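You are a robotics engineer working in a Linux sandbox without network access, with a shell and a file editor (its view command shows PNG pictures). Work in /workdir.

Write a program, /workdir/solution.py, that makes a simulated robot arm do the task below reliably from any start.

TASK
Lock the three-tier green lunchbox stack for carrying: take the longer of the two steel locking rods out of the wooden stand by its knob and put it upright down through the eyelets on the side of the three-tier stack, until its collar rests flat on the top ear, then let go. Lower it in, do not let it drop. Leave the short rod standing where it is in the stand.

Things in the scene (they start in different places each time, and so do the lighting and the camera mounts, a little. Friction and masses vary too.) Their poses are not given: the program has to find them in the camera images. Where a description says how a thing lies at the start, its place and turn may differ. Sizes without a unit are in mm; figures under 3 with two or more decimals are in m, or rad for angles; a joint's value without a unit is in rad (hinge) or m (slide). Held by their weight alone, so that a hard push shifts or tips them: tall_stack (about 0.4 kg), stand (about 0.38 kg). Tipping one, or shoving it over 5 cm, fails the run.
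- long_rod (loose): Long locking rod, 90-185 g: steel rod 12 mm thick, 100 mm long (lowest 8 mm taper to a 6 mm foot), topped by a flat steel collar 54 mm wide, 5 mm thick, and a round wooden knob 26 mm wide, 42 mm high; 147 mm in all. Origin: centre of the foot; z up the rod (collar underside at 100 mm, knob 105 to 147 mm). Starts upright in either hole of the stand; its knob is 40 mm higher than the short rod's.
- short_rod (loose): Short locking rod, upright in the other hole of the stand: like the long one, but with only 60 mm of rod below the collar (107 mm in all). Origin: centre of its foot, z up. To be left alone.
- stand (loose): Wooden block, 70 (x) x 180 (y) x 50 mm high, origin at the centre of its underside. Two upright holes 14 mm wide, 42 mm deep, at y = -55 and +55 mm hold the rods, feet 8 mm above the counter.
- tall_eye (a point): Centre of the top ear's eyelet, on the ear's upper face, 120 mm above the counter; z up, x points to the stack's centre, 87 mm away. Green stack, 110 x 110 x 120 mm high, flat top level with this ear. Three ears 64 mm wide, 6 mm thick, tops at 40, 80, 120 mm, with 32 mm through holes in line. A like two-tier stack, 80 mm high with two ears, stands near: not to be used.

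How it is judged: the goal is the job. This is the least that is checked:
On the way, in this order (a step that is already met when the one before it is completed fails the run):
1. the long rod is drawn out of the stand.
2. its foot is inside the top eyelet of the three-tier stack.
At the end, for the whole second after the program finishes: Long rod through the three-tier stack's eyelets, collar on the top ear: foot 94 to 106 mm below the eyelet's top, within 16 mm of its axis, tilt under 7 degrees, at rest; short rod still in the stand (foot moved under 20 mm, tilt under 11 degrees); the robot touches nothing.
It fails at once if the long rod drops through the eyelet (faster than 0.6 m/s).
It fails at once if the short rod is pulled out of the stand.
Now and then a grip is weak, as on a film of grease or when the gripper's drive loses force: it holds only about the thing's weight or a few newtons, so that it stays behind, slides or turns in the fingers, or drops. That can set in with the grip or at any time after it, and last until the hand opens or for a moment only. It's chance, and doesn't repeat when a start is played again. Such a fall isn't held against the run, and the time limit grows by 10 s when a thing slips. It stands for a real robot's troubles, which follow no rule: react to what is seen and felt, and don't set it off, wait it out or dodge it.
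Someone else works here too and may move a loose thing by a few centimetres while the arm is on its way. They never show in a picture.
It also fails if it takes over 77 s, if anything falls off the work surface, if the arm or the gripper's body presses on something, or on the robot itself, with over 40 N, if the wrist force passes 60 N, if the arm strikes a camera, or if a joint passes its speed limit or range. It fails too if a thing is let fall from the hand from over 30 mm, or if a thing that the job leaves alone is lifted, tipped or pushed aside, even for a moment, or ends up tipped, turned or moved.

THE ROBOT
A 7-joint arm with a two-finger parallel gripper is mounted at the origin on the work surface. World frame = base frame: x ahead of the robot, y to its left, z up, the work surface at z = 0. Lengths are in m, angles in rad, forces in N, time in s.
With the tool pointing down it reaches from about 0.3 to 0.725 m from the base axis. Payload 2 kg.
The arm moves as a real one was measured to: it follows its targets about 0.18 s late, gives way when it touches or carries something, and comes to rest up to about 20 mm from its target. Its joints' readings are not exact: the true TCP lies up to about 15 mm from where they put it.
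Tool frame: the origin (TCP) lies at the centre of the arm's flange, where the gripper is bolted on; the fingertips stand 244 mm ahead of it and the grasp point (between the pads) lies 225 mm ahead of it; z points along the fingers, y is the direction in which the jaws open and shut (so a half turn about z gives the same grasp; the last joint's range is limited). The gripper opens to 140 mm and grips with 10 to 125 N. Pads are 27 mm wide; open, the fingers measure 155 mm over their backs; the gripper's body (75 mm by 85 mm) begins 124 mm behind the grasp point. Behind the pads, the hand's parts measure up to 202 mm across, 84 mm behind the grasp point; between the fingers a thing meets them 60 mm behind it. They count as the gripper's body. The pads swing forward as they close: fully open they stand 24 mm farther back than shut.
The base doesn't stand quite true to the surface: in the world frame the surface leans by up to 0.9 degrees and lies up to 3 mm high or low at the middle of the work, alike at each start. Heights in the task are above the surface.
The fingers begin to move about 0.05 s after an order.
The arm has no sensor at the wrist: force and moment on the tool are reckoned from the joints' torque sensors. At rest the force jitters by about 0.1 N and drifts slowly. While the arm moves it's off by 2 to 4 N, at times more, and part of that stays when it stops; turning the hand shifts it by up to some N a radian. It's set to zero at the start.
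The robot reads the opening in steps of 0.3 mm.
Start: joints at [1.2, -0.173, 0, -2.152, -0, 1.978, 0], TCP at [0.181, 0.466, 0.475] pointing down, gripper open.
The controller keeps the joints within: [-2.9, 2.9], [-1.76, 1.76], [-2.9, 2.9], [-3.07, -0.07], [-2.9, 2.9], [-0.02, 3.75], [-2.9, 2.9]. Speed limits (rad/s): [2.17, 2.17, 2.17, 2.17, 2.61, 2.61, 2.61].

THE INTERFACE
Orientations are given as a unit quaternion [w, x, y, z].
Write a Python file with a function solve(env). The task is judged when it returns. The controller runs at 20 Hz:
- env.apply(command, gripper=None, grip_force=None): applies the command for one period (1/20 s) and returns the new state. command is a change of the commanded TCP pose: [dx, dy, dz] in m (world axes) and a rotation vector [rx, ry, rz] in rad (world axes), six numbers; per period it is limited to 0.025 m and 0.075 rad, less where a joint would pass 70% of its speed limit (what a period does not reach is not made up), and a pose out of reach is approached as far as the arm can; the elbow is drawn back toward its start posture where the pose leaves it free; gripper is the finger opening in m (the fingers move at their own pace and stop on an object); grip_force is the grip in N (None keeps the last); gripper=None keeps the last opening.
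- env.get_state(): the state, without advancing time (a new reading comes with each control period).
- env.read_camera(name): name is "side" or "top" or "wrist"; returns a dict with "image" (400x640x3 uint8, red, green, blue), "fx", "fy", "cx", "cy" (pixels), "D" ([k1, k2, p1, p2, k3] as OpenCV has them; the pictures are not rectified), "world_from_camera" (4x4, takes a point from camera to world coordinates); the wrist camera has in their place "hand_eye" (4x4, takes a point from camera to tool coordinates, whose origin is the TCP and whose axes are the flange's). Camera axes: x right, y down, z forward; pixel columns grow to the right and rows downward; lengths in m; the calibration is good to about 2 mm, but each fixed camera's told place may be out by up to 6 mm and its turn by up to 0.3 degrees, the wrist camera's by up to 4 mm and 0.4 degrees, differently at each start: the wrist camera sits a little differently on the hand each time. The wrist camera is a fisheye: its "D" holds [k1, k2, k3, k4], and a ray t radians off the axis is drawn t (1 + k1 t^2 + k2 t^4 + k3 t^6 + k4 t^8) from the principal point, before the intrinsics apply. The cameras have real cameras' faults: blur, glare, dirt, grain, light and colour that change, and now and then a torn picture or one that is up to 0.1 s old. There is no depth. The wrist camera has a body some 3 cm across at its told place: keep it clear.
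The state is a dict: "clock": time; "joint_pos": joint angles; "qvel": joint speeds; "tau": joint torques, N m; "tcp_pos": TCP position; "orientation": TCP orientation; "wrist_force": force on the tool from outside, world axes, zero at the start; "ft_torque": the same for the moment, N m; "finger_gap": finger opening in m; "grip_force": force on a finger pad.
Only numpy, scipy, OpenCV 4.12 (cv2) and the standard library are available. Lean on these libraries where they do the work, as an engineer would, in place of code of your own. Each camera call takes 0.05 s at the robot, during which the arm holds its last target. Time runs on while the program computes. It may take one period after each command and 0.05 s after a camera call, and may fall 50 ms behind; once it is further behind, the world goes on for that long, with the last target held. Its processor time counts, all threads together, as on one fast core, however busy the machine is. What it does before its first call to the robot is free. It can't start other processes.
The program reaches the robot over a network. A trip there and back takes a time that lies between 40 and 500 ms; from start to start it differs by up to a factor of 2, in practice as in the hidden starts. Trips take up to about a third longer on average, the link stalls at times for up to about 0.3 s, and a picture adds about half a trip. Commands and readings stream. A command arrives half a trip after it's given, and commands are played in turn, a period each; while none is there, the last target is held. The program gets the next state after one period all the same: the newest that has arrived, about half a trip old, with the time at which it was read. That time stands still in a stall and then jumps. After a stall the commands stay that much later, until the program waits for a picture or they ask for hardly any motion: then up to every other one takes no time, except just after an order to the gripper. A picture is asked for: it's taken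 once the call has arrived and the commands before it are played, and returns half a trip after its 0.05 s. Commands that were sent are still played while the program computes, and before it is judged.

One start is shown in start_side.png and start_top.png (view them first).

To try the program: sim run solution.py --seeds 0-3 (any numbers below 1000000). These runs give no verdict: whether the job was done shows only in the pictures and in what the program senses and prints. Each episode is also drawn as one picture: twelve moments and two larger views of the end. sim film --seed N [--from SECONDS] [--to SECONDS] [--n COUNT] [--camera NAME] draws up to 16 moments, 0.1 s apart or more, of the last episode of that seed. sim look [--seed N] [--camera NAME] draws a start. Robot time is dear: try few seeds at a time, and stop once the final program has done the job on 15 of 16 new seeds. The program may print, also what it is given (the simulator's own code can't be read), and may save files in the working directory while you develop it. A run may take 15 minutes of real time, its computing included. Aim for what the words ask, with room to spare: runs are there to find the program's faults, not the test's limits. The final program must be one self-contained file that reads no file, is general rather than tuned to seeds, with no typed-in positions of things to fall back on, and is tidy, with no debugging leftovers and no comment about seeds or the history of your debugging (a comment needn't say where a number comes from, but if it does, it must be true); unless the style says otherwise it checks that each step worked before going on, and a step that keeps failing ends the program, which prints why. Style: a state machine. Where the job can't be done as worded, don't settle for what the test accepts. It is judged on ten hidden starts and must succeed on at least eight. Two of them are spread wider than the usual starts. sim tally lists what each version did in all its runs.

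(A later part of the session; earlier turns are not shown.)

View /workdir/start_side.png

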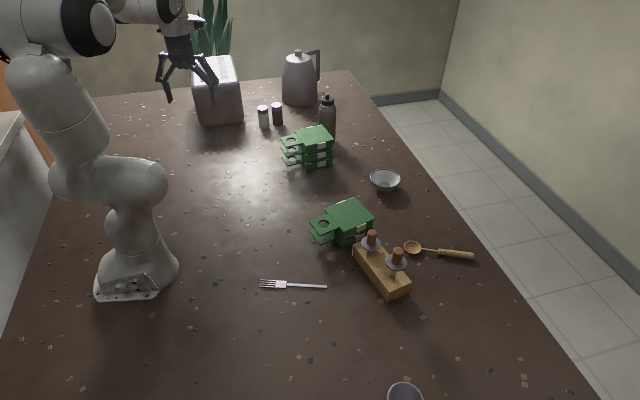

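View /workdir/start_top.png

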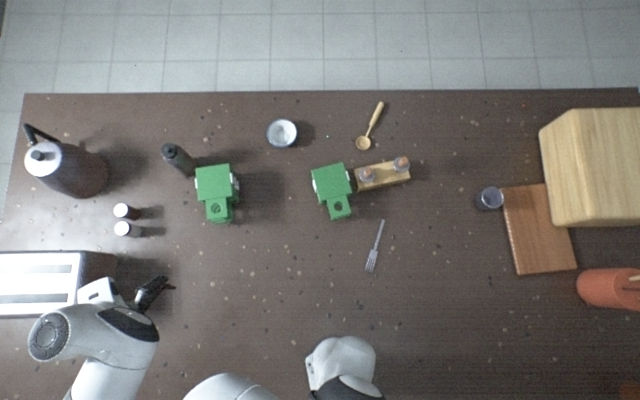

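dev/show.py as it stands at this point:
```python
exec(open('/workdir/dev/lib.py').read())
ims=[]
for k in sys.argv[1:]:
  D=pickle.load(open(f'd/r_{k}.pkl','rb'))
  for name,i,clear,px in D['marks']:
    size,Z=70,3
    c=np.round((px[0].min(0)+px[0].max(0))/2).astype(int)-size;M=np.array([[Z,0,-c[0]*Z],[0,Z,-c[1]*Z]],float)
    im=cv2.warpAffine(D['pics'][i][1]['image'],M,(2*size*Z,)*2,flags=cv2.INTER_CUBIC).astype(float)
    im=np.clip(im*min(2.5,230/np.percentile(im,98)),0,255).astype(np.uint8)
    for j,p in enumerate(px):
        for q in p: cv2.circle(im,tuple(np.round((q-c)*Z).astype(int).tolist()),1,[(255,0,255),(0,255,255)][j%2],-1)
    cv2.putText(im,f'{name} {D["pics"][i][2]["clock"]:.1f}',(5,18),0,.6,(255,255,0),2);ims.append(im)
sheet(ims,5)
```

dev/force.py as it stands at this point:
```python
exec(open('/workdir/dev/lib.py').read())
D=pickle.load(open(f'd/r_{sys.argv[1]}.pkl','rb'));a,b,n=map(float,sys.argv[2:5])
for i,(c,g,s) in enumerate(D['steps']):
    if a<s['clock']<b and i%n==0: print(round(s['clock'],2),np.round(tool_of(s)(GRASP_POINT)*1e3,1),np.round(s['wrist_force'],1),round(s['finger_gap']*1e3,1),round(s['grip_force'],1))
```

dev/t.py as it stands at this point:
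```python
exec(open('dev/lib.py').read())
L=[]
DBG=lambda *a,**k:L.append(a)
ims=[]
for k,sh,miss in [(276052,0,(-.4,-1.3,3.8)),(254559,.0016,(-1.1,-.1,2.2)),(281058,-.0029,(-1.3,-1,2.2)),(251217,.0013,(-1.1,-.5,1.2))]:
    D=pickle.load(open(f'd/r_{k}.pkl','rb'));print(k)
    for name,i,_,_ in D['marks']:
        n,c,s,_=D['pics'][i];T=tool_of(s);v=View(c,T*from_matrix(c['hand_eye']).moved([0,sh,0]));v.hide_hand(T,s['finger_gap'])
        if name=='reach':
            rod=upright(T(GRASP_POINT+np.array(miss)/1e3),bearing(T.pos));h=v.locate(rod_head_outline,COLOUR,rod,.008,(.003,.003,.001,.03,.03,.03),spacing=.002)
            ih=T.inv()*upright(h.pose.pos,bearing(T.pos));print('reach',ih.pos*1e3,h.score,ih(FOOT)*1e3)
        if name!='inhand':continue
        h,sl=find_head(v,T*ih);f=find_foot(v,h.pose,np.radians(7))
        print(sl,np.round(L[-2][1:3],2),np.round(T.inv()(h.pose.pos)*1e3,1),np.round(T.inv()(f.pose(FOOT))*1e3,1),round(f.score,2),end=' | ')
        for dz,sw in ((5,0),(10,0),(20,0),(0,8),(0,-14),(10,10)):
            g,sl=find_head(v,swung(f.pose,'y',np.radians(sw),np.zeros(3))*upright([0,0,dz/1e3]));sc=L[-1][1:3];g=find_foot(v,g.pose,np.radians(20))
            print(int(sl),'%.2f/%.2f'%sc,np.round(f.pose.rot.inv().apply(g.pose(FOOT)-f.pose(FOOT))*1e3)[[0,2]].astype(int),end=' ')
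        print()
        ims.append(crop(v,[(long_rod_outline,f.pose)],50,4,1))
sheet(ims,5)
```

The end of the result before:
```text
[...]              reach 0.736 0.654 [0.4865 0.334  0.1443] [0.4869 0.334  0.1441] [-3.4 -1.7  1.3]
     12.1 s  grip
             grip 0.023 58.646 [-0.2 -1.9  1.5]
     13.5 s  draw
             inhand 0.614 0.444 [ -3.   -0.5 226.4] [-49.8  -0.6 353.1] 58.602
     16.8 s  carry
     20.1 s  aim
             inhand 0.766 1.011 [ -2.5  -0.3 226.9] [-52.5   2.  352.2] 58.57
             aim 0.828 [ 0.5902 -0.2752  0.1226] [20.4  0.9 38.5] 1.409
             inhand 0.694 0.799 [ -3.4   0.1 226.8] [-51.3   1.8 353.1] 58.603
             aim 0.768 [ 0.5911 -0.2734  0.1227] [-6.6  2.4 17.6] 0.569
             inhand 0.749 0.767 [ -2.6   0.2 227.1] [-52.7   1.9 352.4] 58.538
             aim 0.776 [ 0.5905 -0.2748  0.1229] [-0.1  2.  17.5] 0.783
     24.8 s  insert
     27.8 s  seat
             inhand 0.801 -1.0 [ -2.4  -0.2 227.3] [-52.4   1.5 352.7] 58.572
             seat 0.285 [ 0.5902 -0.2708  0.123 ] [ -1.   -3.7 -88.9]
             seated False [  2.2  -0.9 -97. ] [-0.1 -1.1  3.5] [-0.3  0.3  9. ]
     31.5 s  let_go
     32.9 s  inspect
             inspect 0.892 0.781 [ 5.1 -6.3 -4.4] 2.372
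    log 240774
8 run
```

```bash
cd /workdir; python3 dev/show.py 261429 281195; python3 dev/force.py 268668 11.4 15.5 2; python3 dev/force.py 254003 21 27 3; sim film --seed 3 --from 12 --to 16 --n 8 --camera wrist
```

View /workdir/d/m.png

```text
11.62 [460.3 259.1 144.3] [-0.3 -1.3 -2.4] 63.9 0.0
11.72 [460.3 259.1 144.3] [-0.4 -1.2 -2.5] 63.9 0.0
11.82 [460.3 259.1 144.3] [-0.4 -1.3 -2.5] 63.9 0.0
11.92 [460.3 259.1 144.3] [-0.2 -1.2 -2.5] 63.1 0.0
12.02 [460.2 259.1 144.3] [-0.3 -1.2 -2.5] 39.6 0.0
12.12 [460.2 259.1 144.3] [-0.2 -1.2 -2.5] 30.7 0.0
12.22 [460.2 259.1 144.3] [-1.8 -0.2 -0.6] 25.1 13.2
12.32 [460.  259.6 144.7] [-0.1 -1.6 -1.8] 22.9 58.8
12.42 [460.  259.6 144.7] [-0.3 -0.6 -1.5] 22.9 59.0
12.52 [459.7 259.9 144.5] [-0.8 -0.2 -2.3] 24.6 23.2
12.62 [459.6 259.9 144.5] [-0.2  0.2 -2.6] 24.8 19.5
12.72 [459.6 259.9 144.5] [-0.4 -0.  -2.6] 24.8 19.4
12.82 [459.6 259.9 144.5] [-0.5  0.  -2.5] 24.8 19.4
12.92 [459.6 259.9 144.5] [-0.4  0.1 -2.6] 24.8 19.4
13.02 [459.6 259.9 144.5] [-0.4  0.  -2.7] 24.8 19.4
13.12 [459.6 259.9 144.5] [-0.6  0.  -2.7] 24.8 19.4
13.22 [459.6 259.9 144.5] [-0.4 -0.  -2.7] 24.8 19.5
13.32 [459.6 259.9 144.5] [-0.4  0.  -2.7] 24.8 19.4
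13.42 [459.6 259.9 144.6] [-0.3 -0.1 -3.8] 24.8 19.4
13.52 [459.4 259.8 145. ] [-0.   0.4 -3.9] 24.8 19.2
13.62 [459.3 259.7 146.8] [ 0.5 -0.4 -4.2] 24.8 18.5
13.72 [459.6 259.7 150.7] [-0.1 -1.4 -3.9] 24.8 17.1
13.82 [460.1 259.8 156.3] [ 0.7 -1.  -2.9] 24.8 15.0
13.92 [460.6 259.8 162.8] [ 0.7 -0.8 -2.7] 24.3 18.1
14.02 [460.7 259.6 169.1] [ 0.8 -0.8 -2.4] 23.7 18.9
14.12 [460.9 259.6 175.8] [-0.6 -1.  -2.2] 1.1 0.0
14.22 [462.  260.1 183.3] [ 0.8 -1.2 -0.5] 0.0 0.0
14.32 [462.3 260.3 189.2] [-0.4 -1.4 -1.5] 0.0 0.0
14.42 [462.3 260.4 193.1] [ 0.7 -3.1 -1.8] 0.0 0.0
14.52 [462.1 260.3 195.3] [-1.1 -0.1 -1.4] 12.0 0.0
14.62 [462.  260.2 195.9] [-1.9 -0.8 -1.9] 36.5 0.0
14.72 [461.9 260.2 195.9] [-2.1 -0.2 -2. ] 48.5 0.0
14.82 [461.8 260.2 195.8] [-2.1 -0.7 -2. ] 59.4 0.0
14.92 [461.8 260.1 195.8] [-2.  -0.7 -2. ] 63.9 0.0
15.02 [461.8 260.1 195.8] [-2.1 -0.7 -2.2] 63.9 0.0
15.12 [461.8 260.1 195.8] [-1.9 -0.9 -2.1] 63.9 0.0
15.22 [461.6 260.  196.1] [-1.1 -1.2 -1.6] 63.9 0.0
15.32 [461.4 259.8 199.4] [-0.8 -0.8 -1.9] 63.9 0.0
15.42 [461.7 259.8 207.5] [ 0.  -2.1 -3. ] 63.9 0.0
21.09 [ 535.6 -247.7  252.3] [ 2.5 -2.1 -1.3] 22.6 58.6
21.24 [ 535.9 -247.7  248.8] [ 3.1 -1.8  0.6] 22.6 58.6
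21.39 [ 536.2 -247.5  244.5] [ 2.1 -0.4 -0.5] 22.6 58.6
21.54 [ 536.2 -247.5  237.8] [ 1.5 -1.3 -1.6] 22.6 58.6
21.69 [ 536.1 -247.5  230. ] [ 2.3 -0.7 -0.8] 22.6 58.6
21.84 [ 536.1 -247.5  222.2] [ 2.1 -1.3 -1.2] 22.6 58.6
21.99 [ 536.2 -247.5  214.8] [ 1.9 -1.4 -1.4] 22.6 58.6
22.14 [ 536.1 -247.5  207.6] [ 1.4 -0.1 -1.2] 22.6 58.6
22.29 [ 536.1 -247.5  200.3] [ 1.6 -0.5 -0.7] 22.6 58.6
22.44 [ 536.1 -247.5  192.9] [ 1.3 -1.7 -0.3] 22.6 58.6
22.59 [ 536.1 -247.5  185.6] [ 0.7 -1.  -0.7] 22.6 58.6
23.55 [ 535.9 -247.9  170.7] [ 1.4 -1.6 -1. ] 22.6 58.6
23.7 [ 535.9 -247.8  170.7] [ 1.2 -1.8 -1. ] 22.6 58.6
23.85 [ 535.9 -247.8  170.7] [ 1.4 -2.  -1.1] 22.6 58.6
24.0 [ 535.9 -247.8  170.7] [ 1.3 -1.9 -1.1] 22.6 58.6
24.15 [ 536.  -247.9  170.7] [ 0.8 -2.5 -0.9] 22.6 58.6
24.3 [ 536.1 -247.8  170.4] [ 1.  -2.4 -0.8] 22.6 58.6
24.45 [ 536.  -247.7  169. ] [ 0.8 -0.8 -1.2] 22.6 58.6
24.6 [ 535.9 -247.7  167. ] [ 1.  -1.9 -1.7] 22.6 58.6
24.75 [ 535.9 -247.7  165.1] [ 1.9 -2.1 -0.9] 22.6 58.6
24.9 [ 536.  -247.7  163.3] [ 2.4 -1.8 -1.4] 22.6 58.6
25.05 [ 536.  -247.7  161.6] [ 2.7 -1.1 -0.8] 22.6 58.6
25.2 [ 536.7 -248.   161.4] [ 2.4 -1.7 -0.1] 22.6 58.7
25.35 [ 537.1 -248.2  161.4] [ 1.2 -1.2  0.6] 22.6 58.7
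25.5 [ 537.6 -248.4  161.3] [ 1.  -1.2  1.5] 22.6 58.8
25.65 [ 538.1 -248.6  161.2] [ 0.4 -1.1  3.3] 22.6 58.9
25.8 [ 538.6 -248.8  161.2] [ 0.  -1.3  3.4] 22.6 59.0
25.95 [ 538.8 -248.9  161.2] [ 0.2 -0.8  3.7] 22.6 59.0
26.1 [ 538.8 -248.9  161.2] [ 0.4 -0.9  3.6] 22.6 59.0
26.25 [ 538.8 -248.9  161.2] [ 0.3 -0.9  3.6] 22.6 59.0
26.4 [ 538.8 -248.9  161.2] [ 0.5 -0.8  3.7] 22.6 59.0
26.55 [ 538.8 -248.9  161.2] [ 0.5 -0.7  3.7] 22.6 59.0
26.7 [ 538.6 -248.8  160.5] [ 2.  -1.1  1.8] 26.8 0.1
26.85 [ 537.6 -248.3  156.8] [ 1.5 -0.5  0.4] 43.0 0.0
picture: /workdir/pics/part_0_3.png
```

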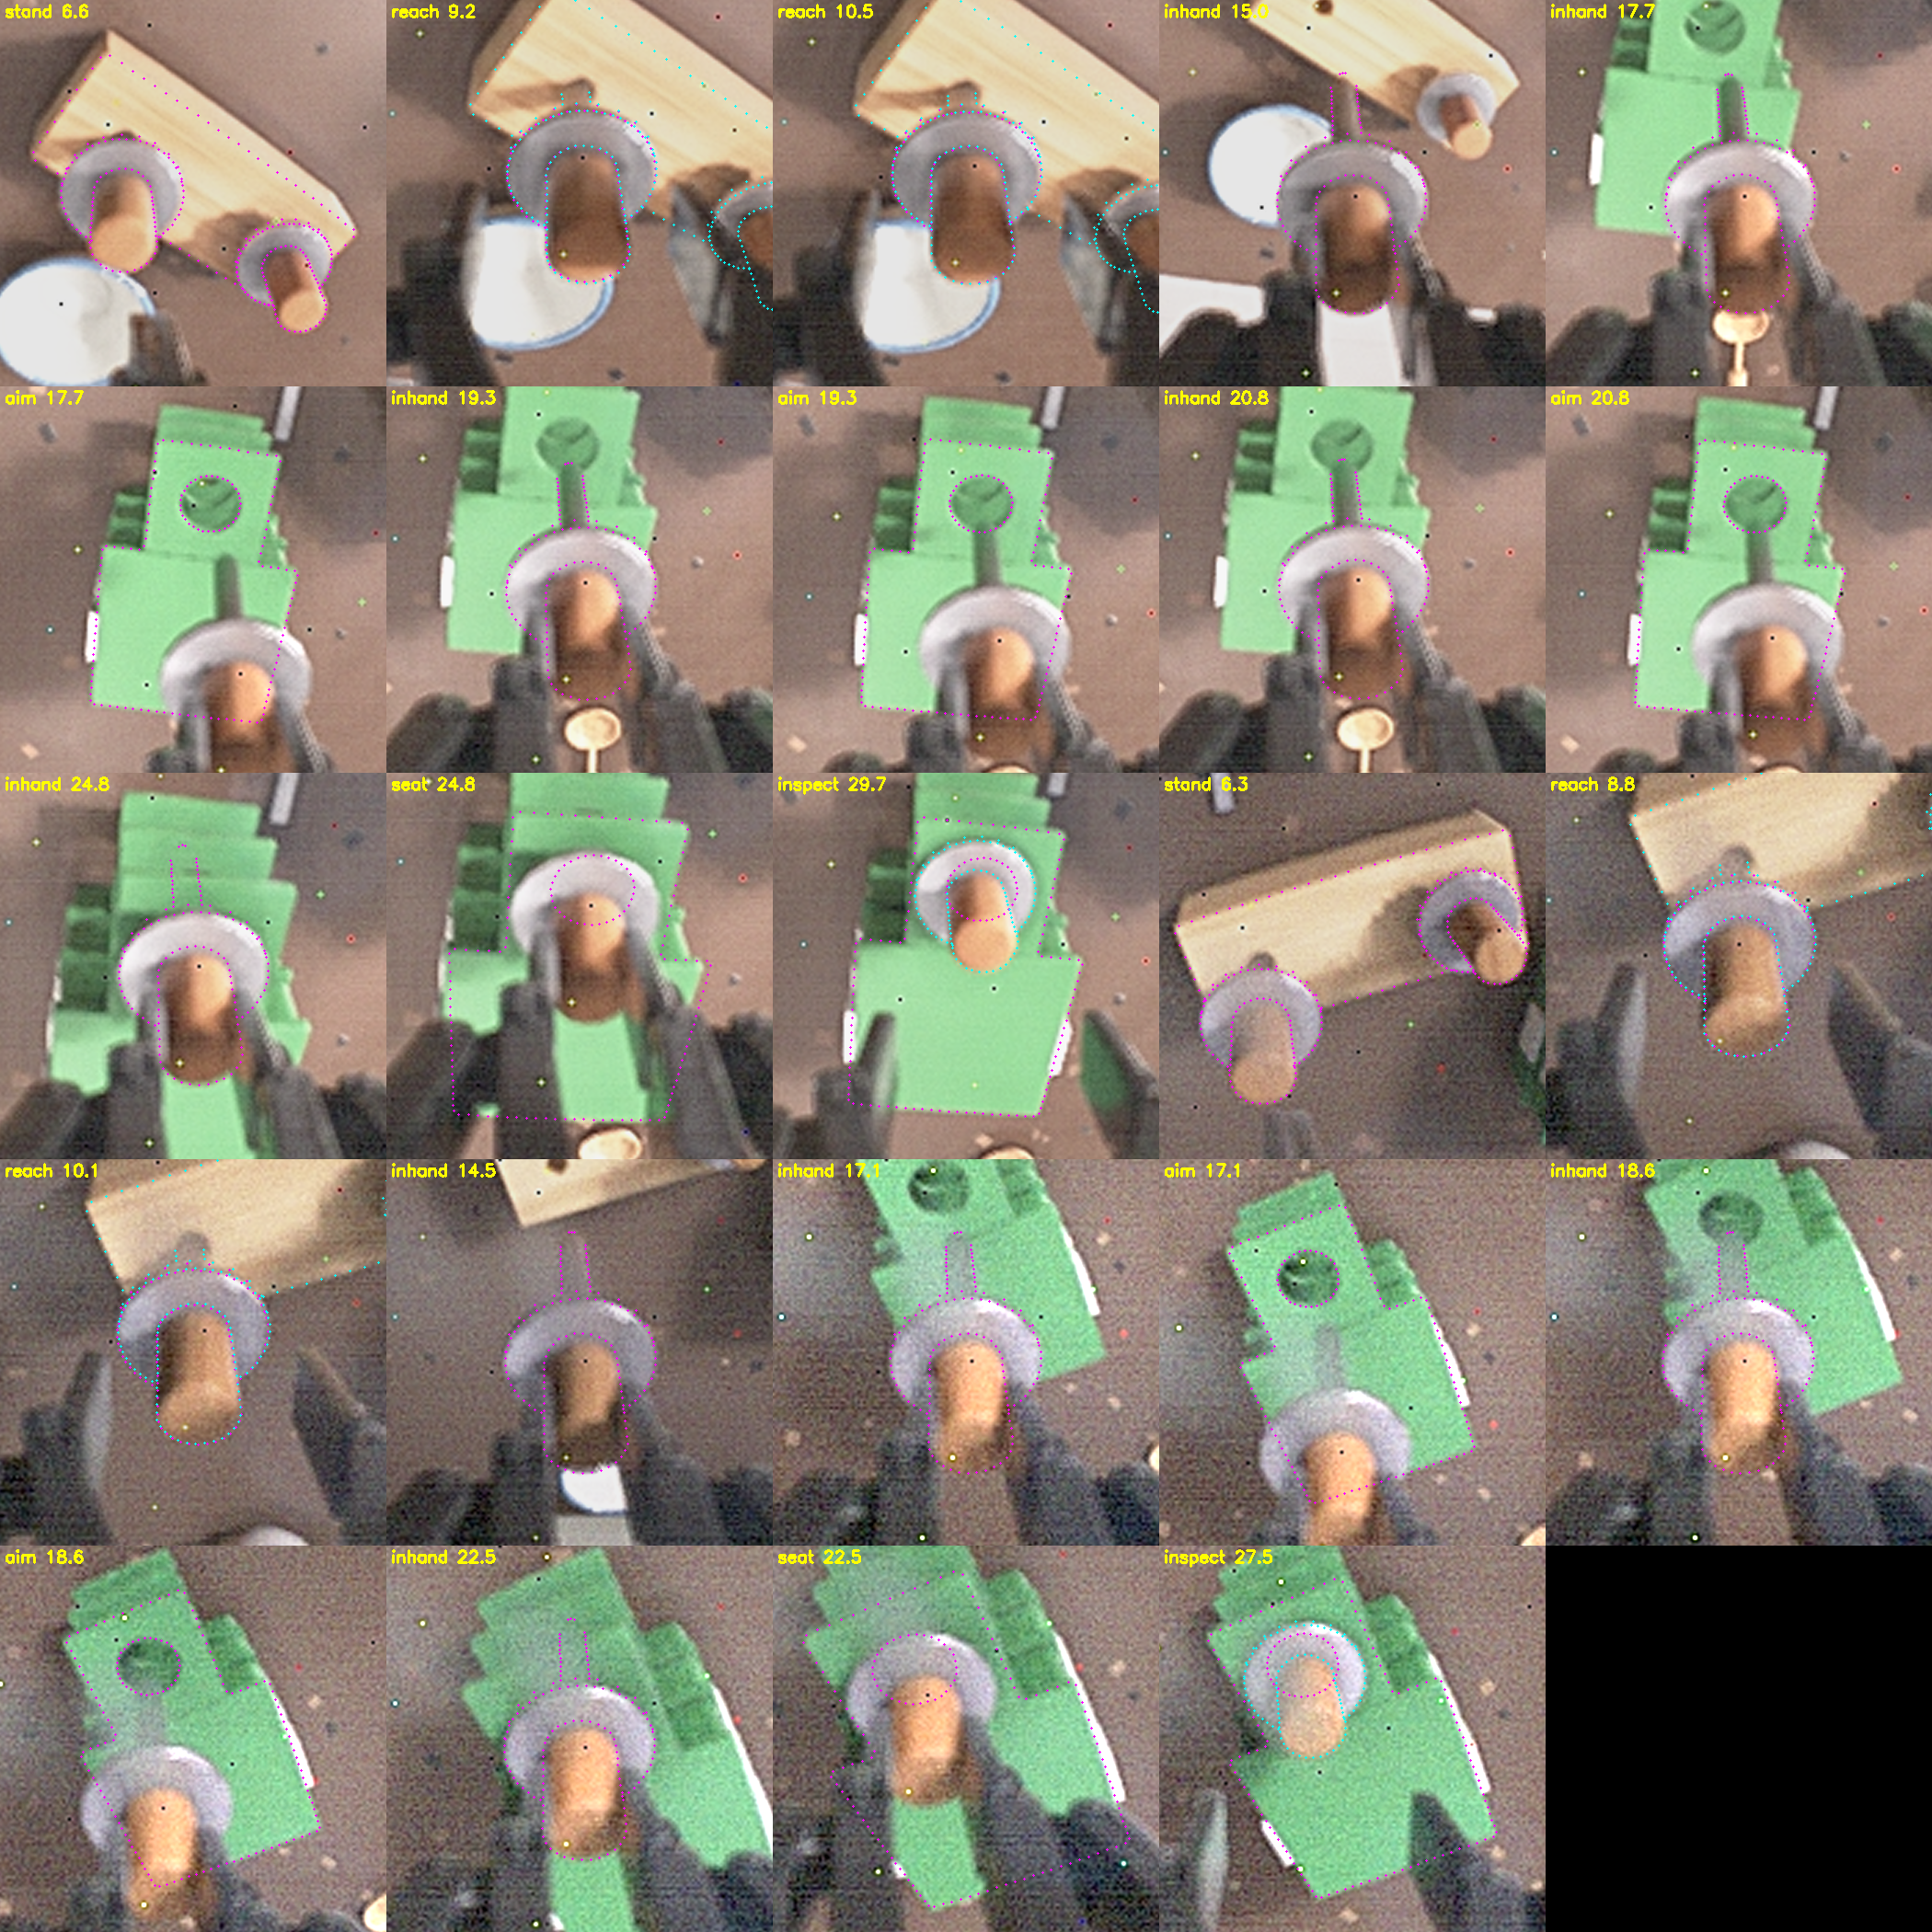

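```bash
cd /workdir; cat > dev/t.py <<'E'
exec(open('dev/lib.py').read())
import re
txt=open('d/all.log').read()
for blk in re.split(r'seed \d+: ran',txt)[5:]:
    k=re.search(r'log (\d+)',blk).group(1);D=pickle.load(open(f'd/r_{k}.pkl','rb'))
    if 'upsets' in blk: continue
    sh=float(re.findall(r'tip \S+ (\S+)',blk)[-1])/1e3
    def V(i):
        n,c,s,_=D['pics'][i];T=tool_of(s);v=View(c,T*from_matrix(c['hand_eye']).moved([0,sh,0]));v.hide_hand(T,s['finger_gap']);return v,T
    vs=[mk(p) for p in D['pics'][:3]]
    st=find_stand(vs[0],vs)[0].pose;ey=find_tall_stack(vs[0],vs)[0].pose
    out=[];obs=[]
    for name,i,cl,_ in [('stand',2,None,0),('aim',2,None,0)]+D['marks']:
        if name in('stand','reach'): o,m,g=stand_outline,COLOUR,st
        elif name in('aim','inspect'): o,m,g=stack_outline,GREEN,ey
        else: continue
        v,T=V(i)
        if cl is not None: v.clear=cl
        f=v.locate(o,m,g,.035,(.03,.03,.03,.1,.1,.1))
        out.append(f'{name}{np.round(np.degrees(f.pose.axis[:2]),1)}')
        obs.append((o is stand_outline,T,T.inv()(f.pose.pos)))
    def res(x):
        r=[]
        for b in (0,1):
            P=np.array([T(Rotation.from_rotvec(x).apply(p)) for bb,T,p in obs if bb==b]);r.append((P-P.mean(0)).ravel())
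        return np.r_[np.concatenate(r),x*.02]
    x=least_squares(res,np.zeros(3)).x
    print(k,'tool rot',np.round(np.degrees(x),1),round(res(0*x).std()*1e3,1),round(res(x).std()*1e3,1),*out)
E
python3 dev/t.py
```

```text
261429 tool rot [ 1.2 -1.1  1.4] 1.8 1.3 stand[-0.5  0.4] aim[0.2 1.2] stand[-0.9  0.5] reach[-0.7 -0.2] reach[-0.8 -0.1] aim[2.2 2.2] aim[5.7 0.5] aim[ 6.1 -0.1] inspect[0.9 2.6]
244145 tool rot [ 0.9 -0.5  0.7] 1.3 0.7 stand[-0.9  1.7] aim[1.2 1.3] stand[-1.1  3.1] stand[-1.   2.7] reach[-0.2  3.1] aim[1.4 1.5] aim[1.  2.9] inspect[0.6 1.2]
255628 tool rot [ 0.5 -0.5  0.3] 1.4 0.8 stand[1.1 3. ] aim[0.8 1.9] stand[1.6 2.7] reach[1.4 2.6] reach[1.2 2.7] aim[1.2 1.3] aim[0.7 0.9] inspect[0.7 0.9]
245237 tool rot [ 1.2 -0.4  0.4] 1.8 0.6 stand[0.  1.7] aim[0.2 1.8] stand[0.3 0.5] reach[-0. -0.] reach[0.1 0.2] aim[0.  0.6] aim[0.2 0.2] inspect[0.7 1.5]
254003 tool rot [ 1.9 -0.5 -0.2] 1.8 1.0 stand[0.9 2.6] aim[1.7 0.6] stand[0.6 2.7] reach[0.1 2.3] aim[ 3.7 -0.6] aim[ 4.6 -0.2] inspect[0.9 0.6]
281195 tool rot [ 1.1 -0.2  0.7] 2.3 1.9 stand[0.3 0.3] aim[1.2 1.6] stand[0.2 0.3] reach[0.  0.1] reach[ 0.2 -0. ] aim[1.1 0.5] aim[2.4 4.2] inspect[-0.4 -0.2]
240774 tool rot [ 1.1 -0.3  0.2] 2.0 1.1 stand[ 0.1 -0.9] aim[0.6 0.5] stand[0.1 2.3] reach[-0.2  1.9] reach[-0.5  1.8] aim[ 2.2 -0.4] aim[ 4.  -0.2] aim[4.4 0.2] inspect[0.2 0.5]
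```

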